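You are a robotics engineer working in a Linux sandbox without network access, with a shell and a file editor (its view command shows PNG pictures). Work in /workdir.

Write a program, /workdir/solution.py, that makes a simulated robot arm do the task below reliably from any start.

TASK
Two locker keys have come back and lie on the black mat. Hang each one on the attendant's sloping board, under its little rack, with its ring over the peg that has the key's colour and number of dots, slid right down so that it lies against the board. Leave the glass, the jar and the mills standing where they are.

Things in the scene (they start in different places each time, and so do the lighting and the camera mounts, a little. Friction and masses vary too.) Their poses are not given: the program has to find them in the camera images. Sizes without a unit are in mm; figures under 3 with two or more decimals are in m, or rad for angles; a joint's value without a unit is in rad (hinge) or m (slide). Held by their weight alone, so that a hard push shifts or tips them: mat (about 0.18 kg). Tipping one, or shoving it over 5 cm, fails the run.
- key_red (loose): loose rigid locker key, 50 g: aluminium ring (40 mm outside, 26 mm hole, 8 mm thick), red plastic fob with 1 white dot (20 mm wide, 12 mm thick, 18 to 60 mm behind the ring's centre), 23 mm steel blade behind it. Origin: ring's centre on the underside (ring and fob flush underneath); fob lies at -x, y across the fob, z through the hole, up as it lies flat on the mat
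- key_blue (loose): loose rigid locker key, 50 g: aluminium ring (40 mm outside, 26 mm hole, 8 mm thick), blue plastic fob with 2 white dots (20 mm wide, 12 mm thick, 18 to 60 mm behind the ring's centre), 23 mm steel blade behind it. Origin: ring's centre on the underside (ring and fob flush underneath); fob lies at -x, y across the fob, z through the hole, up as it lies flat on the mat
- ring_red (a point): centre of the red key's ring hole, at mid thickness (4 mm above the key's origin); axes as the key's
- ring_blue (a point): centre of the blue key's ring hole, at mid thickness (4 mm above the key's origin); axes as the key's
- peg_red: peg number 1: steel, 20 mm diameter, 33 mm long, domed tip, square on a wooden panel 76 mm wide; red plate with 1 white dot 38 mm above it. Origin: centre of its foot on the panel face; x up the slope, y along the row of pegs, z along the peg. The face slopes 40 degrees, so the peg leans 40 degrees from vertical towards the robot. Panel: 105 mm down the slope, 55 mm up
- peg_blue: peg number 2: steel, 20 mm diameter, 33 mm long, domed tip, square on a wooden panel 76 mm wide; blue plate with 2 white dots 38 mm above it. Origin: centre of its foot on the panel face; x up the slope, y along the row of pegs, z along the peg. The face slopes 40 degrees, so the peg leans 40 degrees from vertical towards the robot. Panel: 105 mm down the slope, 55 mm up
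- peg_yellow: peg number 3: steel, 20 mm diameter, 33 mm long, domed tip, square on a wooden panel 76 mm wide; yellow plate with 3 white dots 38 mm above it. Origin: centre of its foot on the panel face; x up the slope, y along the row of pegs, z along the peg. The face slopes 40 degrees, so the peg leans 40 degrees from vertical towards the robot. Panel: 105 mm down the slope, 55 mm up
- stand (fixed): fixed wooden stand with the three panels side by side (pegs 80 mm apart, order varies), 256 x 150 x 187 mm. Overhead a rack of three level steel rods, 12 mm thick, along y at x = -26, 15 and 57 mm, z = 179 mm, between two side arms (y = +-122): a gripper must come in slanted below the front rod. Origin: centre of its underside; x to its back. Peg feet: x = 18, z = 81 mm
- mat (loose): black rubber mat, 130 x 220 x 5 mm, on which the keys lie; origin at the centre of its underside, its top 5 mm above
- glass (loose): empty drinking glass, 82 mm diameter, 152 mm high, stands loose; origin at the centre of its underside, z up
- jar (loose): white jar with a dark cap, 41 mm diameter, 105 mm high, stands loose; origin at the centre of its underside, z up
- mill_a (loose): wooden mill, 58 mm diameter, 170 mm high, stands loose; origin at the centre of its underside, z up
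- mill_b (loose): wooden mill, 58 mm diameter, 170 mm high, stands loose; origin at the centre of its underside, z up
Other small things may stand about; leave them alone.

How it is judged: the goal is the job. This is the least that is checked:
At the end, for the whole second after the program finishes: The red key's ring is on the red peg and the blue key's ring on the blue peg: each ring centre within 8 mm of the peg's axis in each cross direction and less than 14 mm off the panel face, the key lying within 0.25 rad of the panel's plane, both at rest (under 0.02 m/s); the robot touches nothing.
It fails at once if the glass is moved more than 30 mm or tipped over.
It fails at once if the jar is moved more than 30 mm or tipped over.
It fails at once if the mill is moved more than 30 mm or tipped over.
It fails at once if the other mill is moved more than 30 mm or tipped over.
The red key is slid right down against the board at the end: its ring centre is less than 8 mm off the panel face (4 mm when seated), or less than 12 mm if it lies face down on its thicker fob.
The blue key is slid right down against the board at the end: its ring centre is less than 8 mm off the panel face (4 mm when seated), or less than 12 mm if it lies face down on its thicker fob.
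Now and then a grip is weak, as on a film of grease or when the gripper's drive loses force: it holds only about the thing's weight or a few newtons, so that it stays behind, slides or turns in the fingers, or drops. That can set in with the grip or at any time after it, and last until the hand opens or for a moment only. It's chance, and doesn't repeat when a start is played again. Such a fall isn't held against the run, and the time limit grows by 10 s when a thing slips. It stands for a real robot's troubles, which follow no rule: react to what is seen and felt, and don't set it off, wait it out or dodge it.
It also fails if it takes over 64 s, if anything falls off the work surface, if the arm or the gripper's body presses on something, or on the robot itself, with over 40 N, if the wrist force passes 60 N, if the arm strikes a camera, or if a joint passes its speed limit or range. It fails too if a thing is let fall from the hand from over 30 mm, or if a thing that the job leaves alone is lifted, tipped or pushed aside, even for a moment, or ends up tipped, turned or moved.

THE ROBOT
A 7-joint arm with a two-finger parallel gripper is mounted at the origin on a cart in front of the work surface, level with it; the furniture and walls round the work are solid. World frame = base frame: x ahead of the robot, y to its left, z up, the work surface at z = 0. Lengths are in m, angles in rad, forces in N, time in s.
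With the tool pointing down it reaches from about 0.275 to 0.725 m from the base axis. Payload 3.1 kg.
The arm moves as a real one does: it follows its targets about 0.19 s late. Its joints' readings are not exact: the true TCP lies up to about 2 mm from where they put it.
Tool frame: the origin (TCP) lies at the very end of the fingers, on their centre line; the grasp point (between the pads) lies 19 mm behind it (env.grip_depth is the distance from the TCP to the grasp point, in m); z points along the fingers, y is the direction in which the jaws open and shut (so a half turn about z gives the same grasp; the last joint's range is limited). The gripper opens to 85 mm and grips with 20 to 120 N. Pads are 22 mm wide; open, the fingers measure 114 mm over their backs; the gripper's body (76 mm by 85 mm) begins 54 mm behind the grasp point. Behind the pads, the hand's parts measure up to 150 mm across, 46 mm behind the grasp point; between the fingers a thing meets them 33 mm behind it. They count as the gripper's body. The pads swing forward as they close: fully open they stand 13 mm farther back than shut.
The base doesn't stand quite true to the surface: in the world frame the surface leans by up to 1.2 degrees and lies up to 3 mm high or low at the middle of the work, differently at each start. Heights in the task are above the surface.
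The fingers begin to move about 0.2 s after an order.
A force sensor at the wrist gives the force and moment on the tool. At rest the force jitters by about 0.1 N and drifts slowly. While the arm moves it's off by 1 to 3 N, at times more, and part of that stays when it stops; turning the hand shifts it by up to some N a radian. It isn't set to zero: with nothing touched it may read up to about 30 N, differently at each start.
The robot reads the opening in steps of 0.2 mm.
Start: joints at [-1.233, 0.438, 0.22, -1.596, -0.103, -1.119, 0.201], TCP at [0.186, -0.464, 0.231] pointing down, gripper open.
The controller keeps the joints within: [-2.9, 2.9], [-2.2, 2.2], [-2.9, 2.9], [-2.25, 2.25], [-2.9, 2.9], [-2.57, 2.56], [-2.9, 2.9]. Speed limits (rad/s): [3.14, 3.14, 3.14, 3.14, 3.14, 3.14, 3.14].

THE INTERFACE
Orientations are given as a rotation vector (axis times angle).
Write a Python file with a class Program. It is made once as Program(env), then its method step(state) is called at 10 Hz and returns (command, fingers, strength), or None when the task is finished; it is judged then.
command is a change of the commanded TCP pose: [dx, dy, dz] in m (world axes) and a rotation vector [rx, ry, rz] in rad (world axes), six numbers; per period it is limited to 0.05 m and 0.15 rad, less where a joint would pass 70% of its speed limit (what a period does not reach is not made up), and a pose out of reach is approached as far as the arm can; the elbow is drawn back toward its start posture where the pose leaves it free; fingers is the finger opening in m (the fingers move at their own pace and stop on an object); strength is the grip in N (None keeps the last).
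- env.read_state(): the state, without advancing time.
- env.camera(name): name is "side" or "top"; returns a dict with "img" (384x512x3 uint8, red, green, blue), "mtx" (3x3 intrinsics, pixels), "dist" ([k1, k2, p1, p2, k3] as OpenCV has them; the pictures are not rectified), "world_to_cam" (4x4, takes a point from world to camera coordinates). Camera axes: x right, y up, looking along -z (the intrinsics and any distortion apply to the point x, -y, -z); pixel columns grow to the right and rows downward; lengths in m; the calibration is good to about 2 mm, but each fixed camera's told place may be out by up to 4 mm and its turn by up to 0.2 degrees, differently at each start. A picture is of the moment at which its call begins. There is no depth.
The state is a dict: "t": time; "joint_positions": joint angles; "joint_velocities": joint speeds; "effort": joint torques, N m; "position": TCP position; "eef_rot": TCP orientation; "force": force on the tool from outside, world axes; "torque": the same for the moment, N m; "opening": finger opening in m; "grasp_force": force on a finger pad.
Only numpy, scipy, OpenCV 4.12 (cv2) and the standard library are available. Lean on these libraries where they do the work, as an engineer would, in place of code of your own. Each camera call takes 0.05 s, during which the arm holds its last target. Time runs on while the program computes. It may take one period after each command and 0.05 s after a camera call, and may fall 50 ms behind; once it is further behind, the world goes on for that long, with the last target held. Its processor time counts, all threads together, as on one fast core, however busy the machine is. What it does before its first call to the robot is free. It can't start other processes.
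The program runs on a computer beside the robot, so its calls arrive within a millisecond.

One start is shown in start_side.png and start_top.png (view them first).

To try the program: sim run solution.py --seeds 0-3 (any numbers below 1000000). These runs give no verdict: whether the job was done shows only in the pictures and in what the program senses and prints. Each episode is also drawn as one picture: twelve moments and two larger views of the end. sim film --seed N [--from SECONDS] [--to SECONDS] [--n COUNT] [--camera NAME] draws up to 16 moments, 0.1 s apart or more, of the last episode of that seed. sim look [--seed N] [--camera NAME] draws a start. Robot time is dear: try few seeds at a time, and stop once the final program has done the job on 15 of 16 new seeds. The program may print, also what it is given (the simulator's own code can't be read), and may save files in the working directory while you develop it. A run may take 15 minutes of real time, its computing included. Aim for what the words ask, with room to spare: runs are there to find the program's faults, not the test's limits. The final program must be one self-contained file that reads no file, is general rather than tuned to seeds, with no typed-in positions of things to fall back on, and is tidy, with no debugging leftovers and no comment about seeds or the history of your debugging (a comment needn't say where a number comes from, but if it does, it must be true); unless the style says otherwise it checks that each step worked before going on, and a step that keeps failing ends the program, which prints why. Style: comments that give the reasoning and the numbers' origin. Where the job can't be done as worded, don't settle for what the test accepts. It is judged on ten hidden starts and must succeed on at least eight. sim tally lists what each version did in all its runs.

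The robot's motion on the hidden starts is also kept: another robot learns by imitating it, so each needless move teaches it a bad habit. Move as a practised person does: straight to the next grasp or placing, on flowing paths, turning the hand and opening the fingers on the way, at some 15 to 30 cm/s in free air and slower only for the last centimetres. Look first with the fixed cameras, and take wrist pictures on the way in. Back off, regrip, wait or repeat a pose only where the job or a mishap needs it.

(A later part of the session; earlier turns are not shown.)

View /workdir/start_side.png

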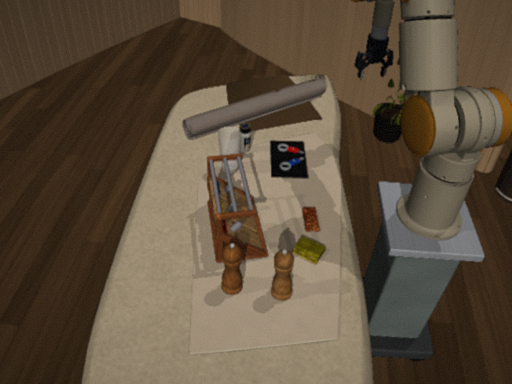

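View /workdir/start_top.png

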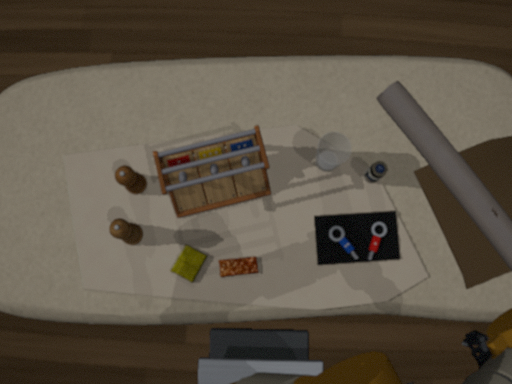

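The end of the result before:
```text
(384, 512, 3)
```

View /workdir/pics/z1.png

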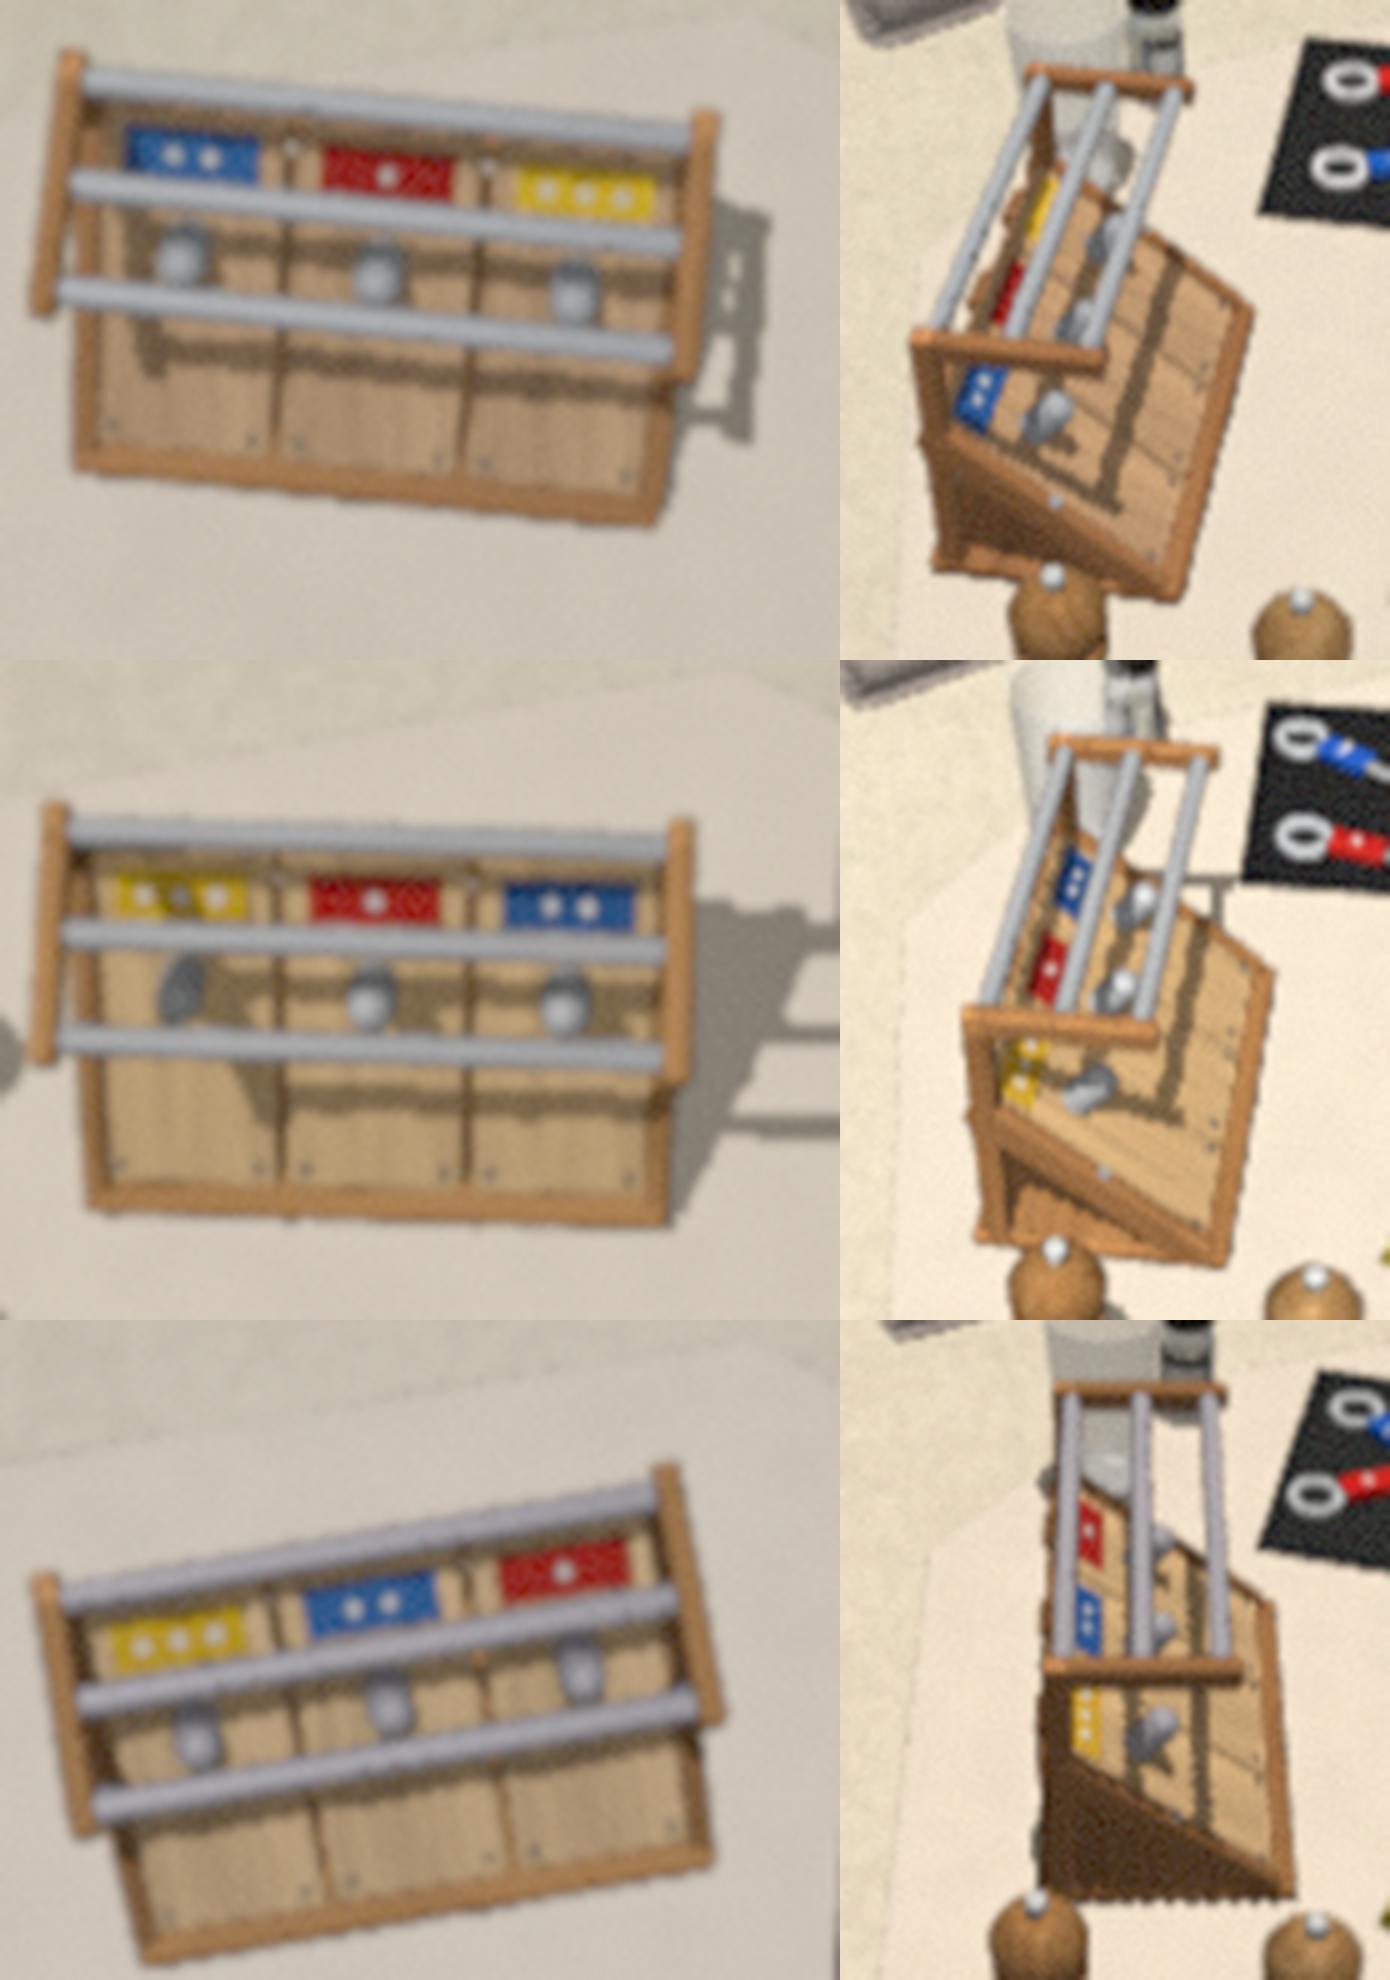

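```bash
cd /workdir; cat > dev/vis.py <<'E'
import itertools, pickle
import cv2, numpy as np
from scipy.optimize import least_squares, approx_fprime
from scipy.spatial.transform import Rotation as Rot
MM=1e-3
def pose(p=(0,0,0), r=(0,0,0)):
    T=np.eye(4); T[:3,:3]=cv2.Rodrigues(np.array(r,float))[0]; T[:3,3]=p; return T
def at(T,P): return np.asarray(P)@T[:3,:3].T+T[:3,3]
def box(x,y,z): return np.array(list(itertools.product(x,y,z)))*MM
def disc(r,z,n=16):
    a=np.linspace(0,2*np.pi,n,endpoint=False)
    return np.c_[r*np.cos(a),r*np.sin(a),np.full(n,z)]*MM
SL=np.radians(40)
def peg_frame(y): return pose((.018,y,.081),(0,-SL,0))
BG,FRAME,PANEL,STEEL,ROD,RED,BLUE,YELLOW,ARM=range(9)
DIM=dict(base=8,bx0=-75,bx1=75,by=128,rail0=-118,rail1=55,railn=0,railt=14,raily=128,ax0=-34,ax1=65,az0=171,az1=187,ay0=116,ay1=128,
  px0=49,px1=65,plu0=26,plu1=50,ply=28,dome=10,pegl=33,r0=-26,r1=15,r2=57,rz=179,rr=6,pr=10,pu=0,pan0=-105,pan1=55)
def stand_model(order,D=DIM):
    g=lambda *k:[D[i] for i in k]
    parts=[(FRAME,box(g('bx0','bx1'),(-D['by'],D['by']),(0,D['base'])))]
    F=peg_frame(0)
    parts.append((FRAME,at(F,box(g('rail0','rail1'),(-D['raily'],D['raily']),(D['railn']-D['railt'],D['railn'])))))
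    for y,c in zip((-.08,0,.08),order):
        F=peg_frame(y)
        parts.append((PANEL,at(F,box(g('pan0','pan1'),(-38,38),(0,)))))
        parts.append((c,at(F,box(g('plu0','plu1'),(-D['ply'],D['ply']),(1,)))))
    for y in (-.08,0,.08):
        F=peg_frame(y); d=D['dome']; r=D['pr']
        parts.append((STEEL,at(F,np.vstack([disc(r,0)]+[disc(r-d+d*np.cos(a),D['pegl']-d+d*np.sin(a)) for a in (0,.5,1,1.5)])+[D['pu']*MM,0,0])))
    def side(s): 
        y=(s*D['ay0'],s*D['ay1'])
        return [(FRAME,box(g('px0','px1'),y,(8,D['az0']))),(ARM,box(g('ax0','ax1'),y,g('az0','az1')))]
    parts+=side(-1)
    for x in g('r0','r1','r2'):
        for ys in ((-116,0),(0,116)):
            parts.append((ROD,np.vstack([disc(D['rr'],y)[:,[0,2,1]] for y in ys])+[x*MM,0,D['rz']*MM]))
    parts+=side(1)
    return parts
def key_model(D=dict(bw=4.5,bz0=4,bz1=7,ro=20,ri=13,dot=3)):
    parts=[(STEEL,box((-83,-60),(-D['bw'],D['bw']),(D['bz0'],D['bz1'])))]
    rims=np.stack([disc(r,z,20) for r in (D['ri'],D['ro']) for z in (0,8)],1)
    parts+=[(ROD,np.vstack([a,b])) for a,b in zip(rims,np.roll(rims,1,0))]
    parts.append((RED,box((-60,-18),(-10,10),(0,12))))
    return parts
class View:
    def __init__(s,c):
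        s.img=c['img'].astype(np.float32); s.K=c['mtx']; s.dist=c['dist']
        s.T=np.diag([1,-1,-1,1.])@c['world_to_cam']; s.eye=np.linalg.inv(s.T)[:3,3]
    def project(s,P):
        return cv2.projectPoints(at(s.T,P).reshape(-1,3),np.zeros(3),np.zeros(3),s.K,s.dist)[0][:,0]
    def ground(s,uv,z):
        d=cv2.undistortPoints(np.array(uv,float).reshape(-1,1,2),s.K,s.dist)[:,0]
        d=np.c_[d,np.ones(len(d))]@s.T[:3,:3]
        return s.eye+d*((z-s.eye[2])/d[:,2:])
S=6
class Patch:
    def __init__(s,view,parts,T,margin=4,blur=.8):
        s.view=view; s.blur=blur; s.set(parts)
        uv=view.project(at(T,s.P))
        s.lo=np.maximum(uv.min(0).astype(int)-margin,0); s.hi=np.minimum(uv.max(0).astype(int)+margin+2,view.img.shape[1::-1])
        s.img=view.img[s.lo[1]:s.hi[1],s.lo[0]:s.hi[0]]
        s.mask=cv2.dilate((s.cover(T)[...,0]<.5).astype(np.uint8),np.ones((2*margin-1,)*2))>0
        s.I=s.img[s.mask]
    def set(s,parts):
        s.P=np.vstack([p for _,p in parts]); s.mat=[m for m,_ in parts]; s.cut=np.cumsum([len(p) for _,p in parts])[:-1]
        s.mats=[0]+sorted(set(s.mat))
    def cover(s,T):
        uv=(s.view.project(at(T,s.P))-s.lo+.5)*S-.5
        w,h=s.hi-s.lo
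        lab=np.zeros((h*S,w*S),np.uint8)
        for m,p in zip(s.mat,np.split(np.round(uv*16).astype(np.int32),s.cut)):
            cv2.fillConvexPoly(lab,cv2.convexHull(p),m,cv2.LINE_8,4)
        C=np.dstack([cv2.resize(cv2.compare(lab,m,cv2.CMP_EQ),(w,h),interpolation=cv2.INTER_AREA) for m in s.mats]).astype(np.float32)/255
        return cv2.GaussianBlur(C,(0,0),s.blur)
    def res(s,T,full=False,wl=.3):
        C=s.cover(T); A=C[s.mask]
        col=np.linalg.solve(A.T@A+1e-3*np.eye(A.shape[1]),A.T@s.I)
        p=A@col; r=s.I-p; u=p/(np.linalg.norm(p,axis=1,keepdims=True)+1e-6)
        r=r-(1-wl)*u*(r*u).sum(1,keepdims=True)
        if full: return C@col,r
        return r.ravel()
def load(i):
    d=pickle.load(open(f'/workdir/data/s{i}.pkl','rb')); return [View(d[n]) for n in ('top','side')]
def blobs(img,c):
    R,G,B=cv2.split(img)
    m={RED:(R>1.8*G+8)&(R>1.8*B+8)&(G<1.35*B+8),BLUE:(B>1.5*R+6)&(B>1.2*G)}[c]
    m=cv2.morphologyEx(m.astype(np.uint8),cv2.MORPH_CLOSE,np.ones((3,3)))
    n,lab,st,ce=cv2.connectedComponentsWithStats(m)
    return [np.argwhere(lab==i)[:,::-1] for i in range(1,n) if st[i,4]>=30]
def solve(fun,sig,step,nfev=12,fs=4):
    f=lambda x:np.r_[fun(x*step)/fs, x*step/sig]
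    o=least_squares(f,np.zeros(len(sig)),jac=lambda x:approx_fprime(x,f,1.),loss='soft_l1',x_scale=1.,max_nfev=nfev,ftol=1e-3)
    return o.x*step,o
E
cat > dev/t1.py <<'E'
import sys,time; sys.path.insert(0,'dev')
from vis import *
out=[];fits={}
for i in range(8):
    t=time.time()
    V=load(i); top=V[0]
    hyp=[]
    for r in blobs(top.img,RED):
      for b in blobs(top.img,BLUE):
        pr,pb=top.ground([r.mean(0),b.mean(0)],.105); d=pb-pr
        for order in itertools.permutations((RED,BLUE,YELLOW)):
            ir,ib=order.index(RED),order.index(BLUE)
            y=d/(.08*(ib-ir))
            if abs(np.linalg.norm(y)-1)<.15 and y[1]>0:
                T=pose(r=(0,0,np.arctan2(-y[0],y[1]))); T[:3,3]=(pr+pb)/2-at(T,[.047,.04*(ir+ib-2),.105])
                p=Patch(top,stand_model(order),T); 
                hyp.append((np.mean(p.res(T)**2)/p.I.var(0).sum(),order,T))
    hyp.sort(key=lambda h:h[0]); print(i,[round(h[0],3) for h in hyp])
    _,order,T0=hyp[0]
    for it in range(2):
        P=[Patch(v,stand_model(order),T0) for v in V]
        def f(x):
            T=T0@pose(x[:3],x[3:6]); return np.r_[P[0].res(pose((x[6],0,0))@T),P[1].res(pose((-x[6],0,0))@T)]
        x,o=solve(f,np.array([.02,.02,.01,.02,.02,.1,.004]),np.array([1,1,1,10,10,10,1])*MM)
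        T0=T0@pose(x[:3],x[3:6])
    print(T0[:3,3].round(4),np.degrees(Rot.from_matrix(T0[:3,:3]).as_euler('xyz')).round(2),x[6].round(4),o.nfev,o.cost,time.time()-t)
    fits[i]=(order,T0,x[6])
    row=[]
    for p,s in zip(P,(1,-1)):
        pr,_=p.res(pose((s*x[6],0,0))@T0,True)
        for im in (p.img,pr,(p.img-pr)*2*p.mask[...,None]+85):
            c=np.zeros((130,135,3)); c[:im.shape[0],:im.shape[1]]=im[:130,:135]; row.append(c[:,:135 if s>0 else 90])
    out.append(np.hstack(row))
pickle.dump(fits,open('data/fits.pkl','wb'))
cv2.imwrite('pics/z1.png',cv2.resize(np.vstack(out[:5])[...,::-1]*1.5,None,fx=3,fy=3,interpolation=cv2.INTER_CUBIC).clip(0,255))
E
OMP_NUM_THREADS=1 python3 dev/t1.py
```

View /workdir/pics/z1.png

```text
0 [np.float64(0.018), np.float64(0.039)]
[ 0.627   0.0807 -0.0044] [ 0.3  -0.01 -5.51] 0.0028 5 27342.733133479447 1.3643267154693604
1 [np.float64(0.014)]
[0.6139 0.1404 0.0042] [ 0.04  0.71 18.56] -0.0008 4 30691.669829033293 1.4573066234588623
2 [np.float64(0.02), np.float64(0.043)]
[ 0.6049  0.0841 -0.0073] [ 0.54 -0.38 -3.34] -0.0005 7 30780.947705546438 1.161665916442871
3 [np.float64(0.017), np.float64(0.034), np.float64(0.039)]
[ 5.875e-01  7.470e-02 -1.000e-04] [-0.47 -1.53  9.48] -0.0001 12 26663.751236201642 0.9478757381439209
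4 [np.float64(0.016), np.float64(0.033)]
[ 0.6455  0.1001 -0.001 ] [-0.64  0.38 -3.92] -0.0024 7 28551.41446133105 1.292877197265625
5 [np.float64(0.028), np.float64(0.03), np.float64(0.055)]
[6.375e-01 1.241e-01 2.000e-04] [ 0.78 -0.4   1.45] -0.0004 3 36240.6005285423 0.9182608127593994
6 [np.float64(0.014), np.float64(0.031), np.float64(0.032), np.float64(0.057)]
[ 6.202e-01  8.560e-02 -5.000e-04] [-0.26  0.53  3.78] 0.0004 12 19339.013772883023 1.2244765758514404
7 [np.float64(0.019), np.float64(0.03), np.float64(0.031), np.float64(0.043)]
[0.6263 0.1316 0.0027] [ 0.47 -0.96  0.09] 0.0005 4 33783.71319764616 1.0167930126190186
[ WARN:0@9.903] global loadsave.cpp:1063 imwrite_ Unsupported depth image for selected encoder is fallbacked to CV_8U.
```

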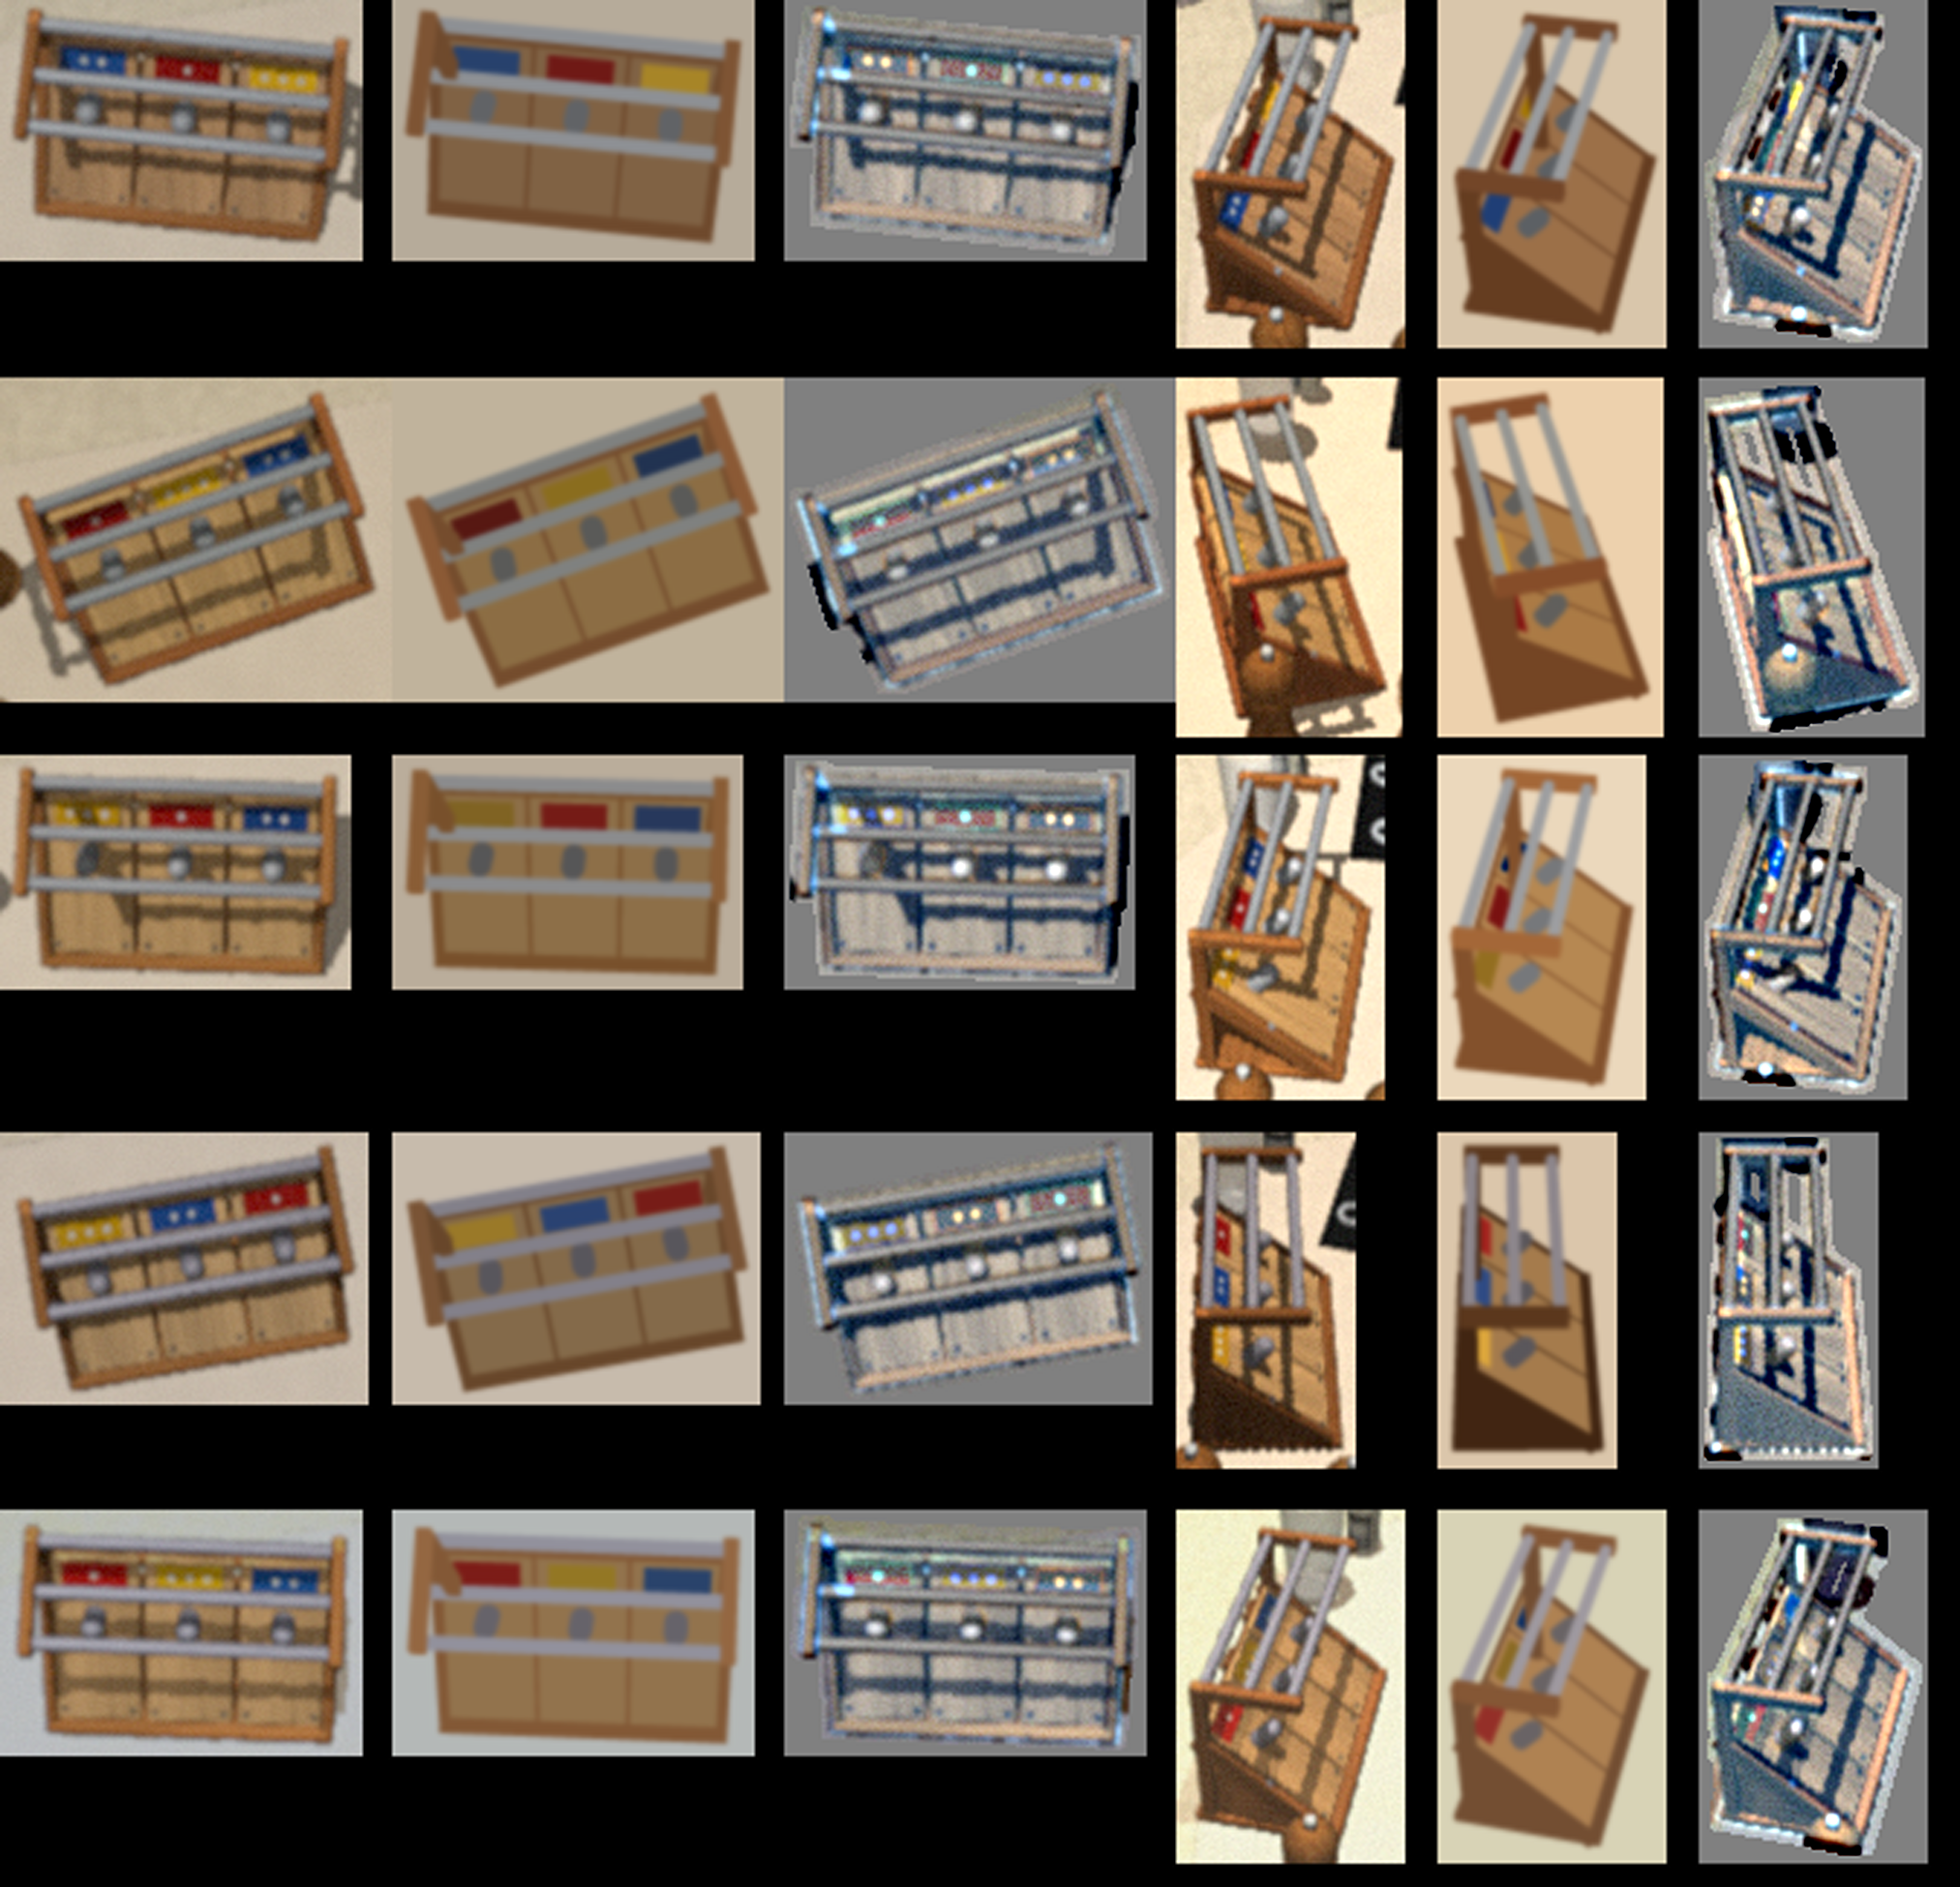

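```bash
cd /workdir; cat >> dev/vis.py <<'E'

BG,FRAME,PANEL,STEEL,ROD,RED,BLUE,YELLOW,ARM,WHITE,TOP,RAIL=range(12)
DIM=dict(base=8,bx0=-75,bx1=75,by=128,rail0=-116,rail1=50,railn=0,railt=14,raily=126,ax0=-34,ax1=65,az0=173,az1=187,ay0=116,ay1=128,
  px0=53,px1=65,plu0=26,plu1=50,ply=27,dome=9,pegl=33,r0=-26,r1=15,r2=57,rz=179,rr=6,pr=10,pu=0,pan0=-105,pan1=55,dotr=4,dots=15,dotu=38,blur0=8,blur1=7)
def stand_model(order,D=DIM):
    g=lambda *k:[D[i] for i in k]
    parts=[(FRAME,box(g('bx0','bx1'),(-D['by'],D['by']),(0,D['base'])))]
    F=peg_frame(0)
    parts.append((FRAME,at(F,box(g('rail0','rail1'),(-D['raily'],D['raily']),(D['railn']-D['railt'],D['railn'])))))
    parts.append((RAIL,at(F,box(g('rail0','rail1'),(-D['raily'],D['raily']),(D['railn'],)))))
    for y,c in zip((-.08,0,.08),order):
        F=peg_frame(y)
        parts.append((PANEL,at(F,box(g('pan0','pan1'),(-38,38),(0,)))))
        parts.append((c,at(F,box(g('plu0','plu1'),(-D['ply'],D['ply']),(1,)))))
        n=c-RED+1
        for k in range(n): parts.append((WHITE,at(F,disc(D['dotr'],1,8)+[D['dotu']*MM,(k-(n-1)/2)*D['dots']*MM,0])))
    def post(s): return [(FRAME,box(g('px0','px1'),(s*D['ay0'],s*D['ay1']),(112,D['az0'])))]
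    def side(s): 
        y=(s*D['ay0'],s*D['ay1'])
        return [(ARM,box(g('ax0','ax1'),y,g('az0','az1'))),(TOP,box(g('ax0','ax1'),y,g('az1')))]
    for y in (-.08,0,.08):
        F=peg_frame(y); d=D['dome']; r=D['pr']
        parts.append((STEEL,at(F,np.vstack([disc(r,0)]+[disc(r-d+d*np.cos(a),D['pegl']-d+d*np.sin(a)) for a in (0,.5,1,1.5)])+[D['pu']*MM,0,0])))
    parts+=post(-1)+post(1)+side(-1)
    for x in g('r0','r1','r2'):
        for ys in ((-116,0),(0,116)):
            parts.append((ROD,np.vstack([disc(D['rr'],y)[:,[0,2,1]] for y in ys])+[x*MM,0,D['rz']*MM]))
    parts+=side(1)
    return parts
def _project(s,P):
    q=at(s.T,P); x=q[:,:2]/q[:,2:]; r2=(x*x).sum(1,keepdims=True)
    return x*(1+s.dist[0]*r2)*s.K[0,0]+s.K[:2,2]
View.project=_project
E
cat > dev/t2.py <<'E'
import sys,time; sys.path.insert(0,'dev')
from vis import *
fits=pickle.load(open('data/fits.pkl','rb'))
D=dict(DIM)
free=[k for k in D if k not in sys.argv[1].split(',')]
N=8
Ps={i:[Patch(v,stand_model(fits[i][0],D),fits[i][1]) for v in load(i)] for i in range(N)}
X={i:np.r_[np.zeros(6),fits[i][2]*1000] for i in range(N)}
step=np.array([1,1,1,10,10,10,1])*MM
def res(i,x,D):
    x=x*step; T=fits[i][1]@pose(x[:3],x[3:6]); m=stand_model(fits[i][0],D)
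    for k,p in enumerate(Ps[i]): p.set(m); p.blur=D['blur%d'%k]/10
    return np.r_[Ps[i][0].res(pose((x[6],0,0))@T),Ps[i][1].res(pose((-x[6],0,0))@T)]/4
for it in range(7):
    n=len(free); H=np.zeros((n+7*N,)*2); g=np.zeros(n+7*N); cost=0
    for i in range(N):
        r=res(i,X[i],D); w=1/np.sqrt(1+r*r); cost+=np.sum(np.sqrt(1+r*r)-1)
        J=[(res(i,X[i],{**D,k:D[k]+.5})-res(i,X[i],{**D,k:D[k]-.5})) for k in free]+[(res(i,X[i]+e*.5,D)-res(i,X[i]-e*.5,D)) for e in np.eye(7)]
        J=np.array(J).T; idx=np.r_[np.arange(n),n+7*i+np.arange(7)]
        H[np.ix_(idx,idx)]+=J.T@(J*w[:,None]); g[idx]+=J.T@(r*w)
    d=-1.5*np.linalg.solve(H+10*np.eye(len(g)),g)
    for k,v in zip(free,d): D[k]+=v
    for i in range(N): X[i]+=d[n+7*i:n+7*i+7]
    print(it,cost)
print({k:round(float(v),1) for k,v in D.items()})
for i in range(N):
    x=X[i]*step; T0=fits[i][1]@pose(x[:3],x[3:6]); print(T0[:3,3].round(4),np.degrees(Rot.from_matrix(T0[:3,:3]).as_euler('xyz')).round(2),x[6].round(4))
E
export OMP_NUM_THREADS=1; python3 dev/t2.py r0,r1,r2,rz > /tmp/a & python3 dev/t2.py r0,r1,r2,rz,pu,pegl,pan0,pan1,dotu > /tmp/b; wait; cat /tmp/a /tmp/b
```

```text
0 226057.32796520134
1 197012.07359659584
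2 190301.79160803475
3 188454.84407134887
4 188033.21223613725
5 187783.75717799575
6 187692.31671332486
{'base': 8.7, 'bx0': -74.1, 'bx1': 74.4, 'by': 127.7, 'rail0': -116.9, 'rail1': 54.2, 'railn': 3.1, 'railt': 23.1, 'raily': 127.1, 'ax0': -37.0, 'ax1': 66.5, 'az0': 171.9, 'az1': 185.0, 'ay0': 117.2, 'ay1': 127.2, 'px0': 51.7, 'px1': 66.7, 'plu0': 27.3, 'plu1': 50.3, 'ply': 27.2, 'dome': 4.5, 'pegl': 30.3, 'r0': -26.0, 'r1': 15.0, 'r2': 57.0, 'rz': 179.0, 'rr': 5.6, 'pr': 9.7, 'pu': 0.3, 'pan0': -104.8, 'pan1': 55.4, 'dotr': 4.1, 'dots': 15.1, 'dotu': 37.9, 'blur0': 8.5, 'blur1': 6.8}
[ 0.6265  0.0819 -0.0039] [ 0.71  0.11 -5.36] 0.003
[0.6131 0.1411 0.0047] [ 0.59  0.94 18.62] -0.0009
[ 0.6045  0.0853 -0.0072] [ 0.99 -0.31 -3.27] -0.0004
[5.865e-01 7.550e-02 1.000e-04] [-0.06 -1.32  9.35] -0.0
[ 0.6448  0.1013 -0.0008] [-0.08  0.66 -3.74] -0.0023
[0.6368 0.1247 0.0007] [ 1.18 -0.25  1.61] -0.0003
[ 6.192e-01  8.660e-02 -3.000e-04] [0.22 0.77 3.86] 0.0005
[0.6256 0.1326 0.0033] [ 1.01 -0.74  0.23] 0.0004
0 226057.32796520134
1 198815.9267938321
2 190558.03028028668
3 188155.83518670377
4 187796.4750797771
5 187577.20733245797
6 187653.50349176535
{'base': 9.1, 'bx0': -74.1, 'bx1': 74.4, 'by': 127.7, 'rail0': -116.7, 'rail1': 54.2, 'railn': 3.1, 'railt': 23.1, 'raily': 127.0, 'ax0': -37.0, 'ax1': 66.6, 'az0': 171.9, 'az1': 185.0, 'ay0': 117.2, 'ay1': 127.1, 'px0': 51.8, 'px1': 66.7, 'plu0': 27.4, 'plu1': 50.3, 'ply': 27.2, 'dome': 9.4, 'pegl': 33.0, 'r0': -26.0, 'r1': 15.0, 'r2': 57.0, 'rz': 179.0, 'rr': 5.6, 'pr': 9.9, 'pu': 0.0, 'pan0': -105.0, 'pan1': 55.0, 'dotr': 4.1, 'dots': 15.1, 'dotu': 38.0, 'blur0': 8.5, 'blur1': 6.9}
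[ 0.6265  0.0819 -0.004 ] [ 0.72  0.12 -5.35] 0.003
[0.6132 0.1408 0.0046] [ 0.49  0.92 18.6 ] -0.0009
[ 0.6044  0.0853 -0.0072] [ 0.97 -0.28 -3.28] -0.0004
[5.865e-01 7.540e-02 1.000e-04] [-0.09 -1.32  9.33] -0.0
[ 0.6447  0.1013 -0.0009] [-0.08  0.69 -3.75] -0.0023
[0.6367 0.1246 0.0007] [ 1.17 -0.22  1.62] -0.0003
[ 6.192e-01  8.650e-02 -4.000e-04] [0.2  0.78 3.86] 0.0005
[0.6255 0.1325 0.0033] [ 0.99 -0.72  0.24] 0.0004
```

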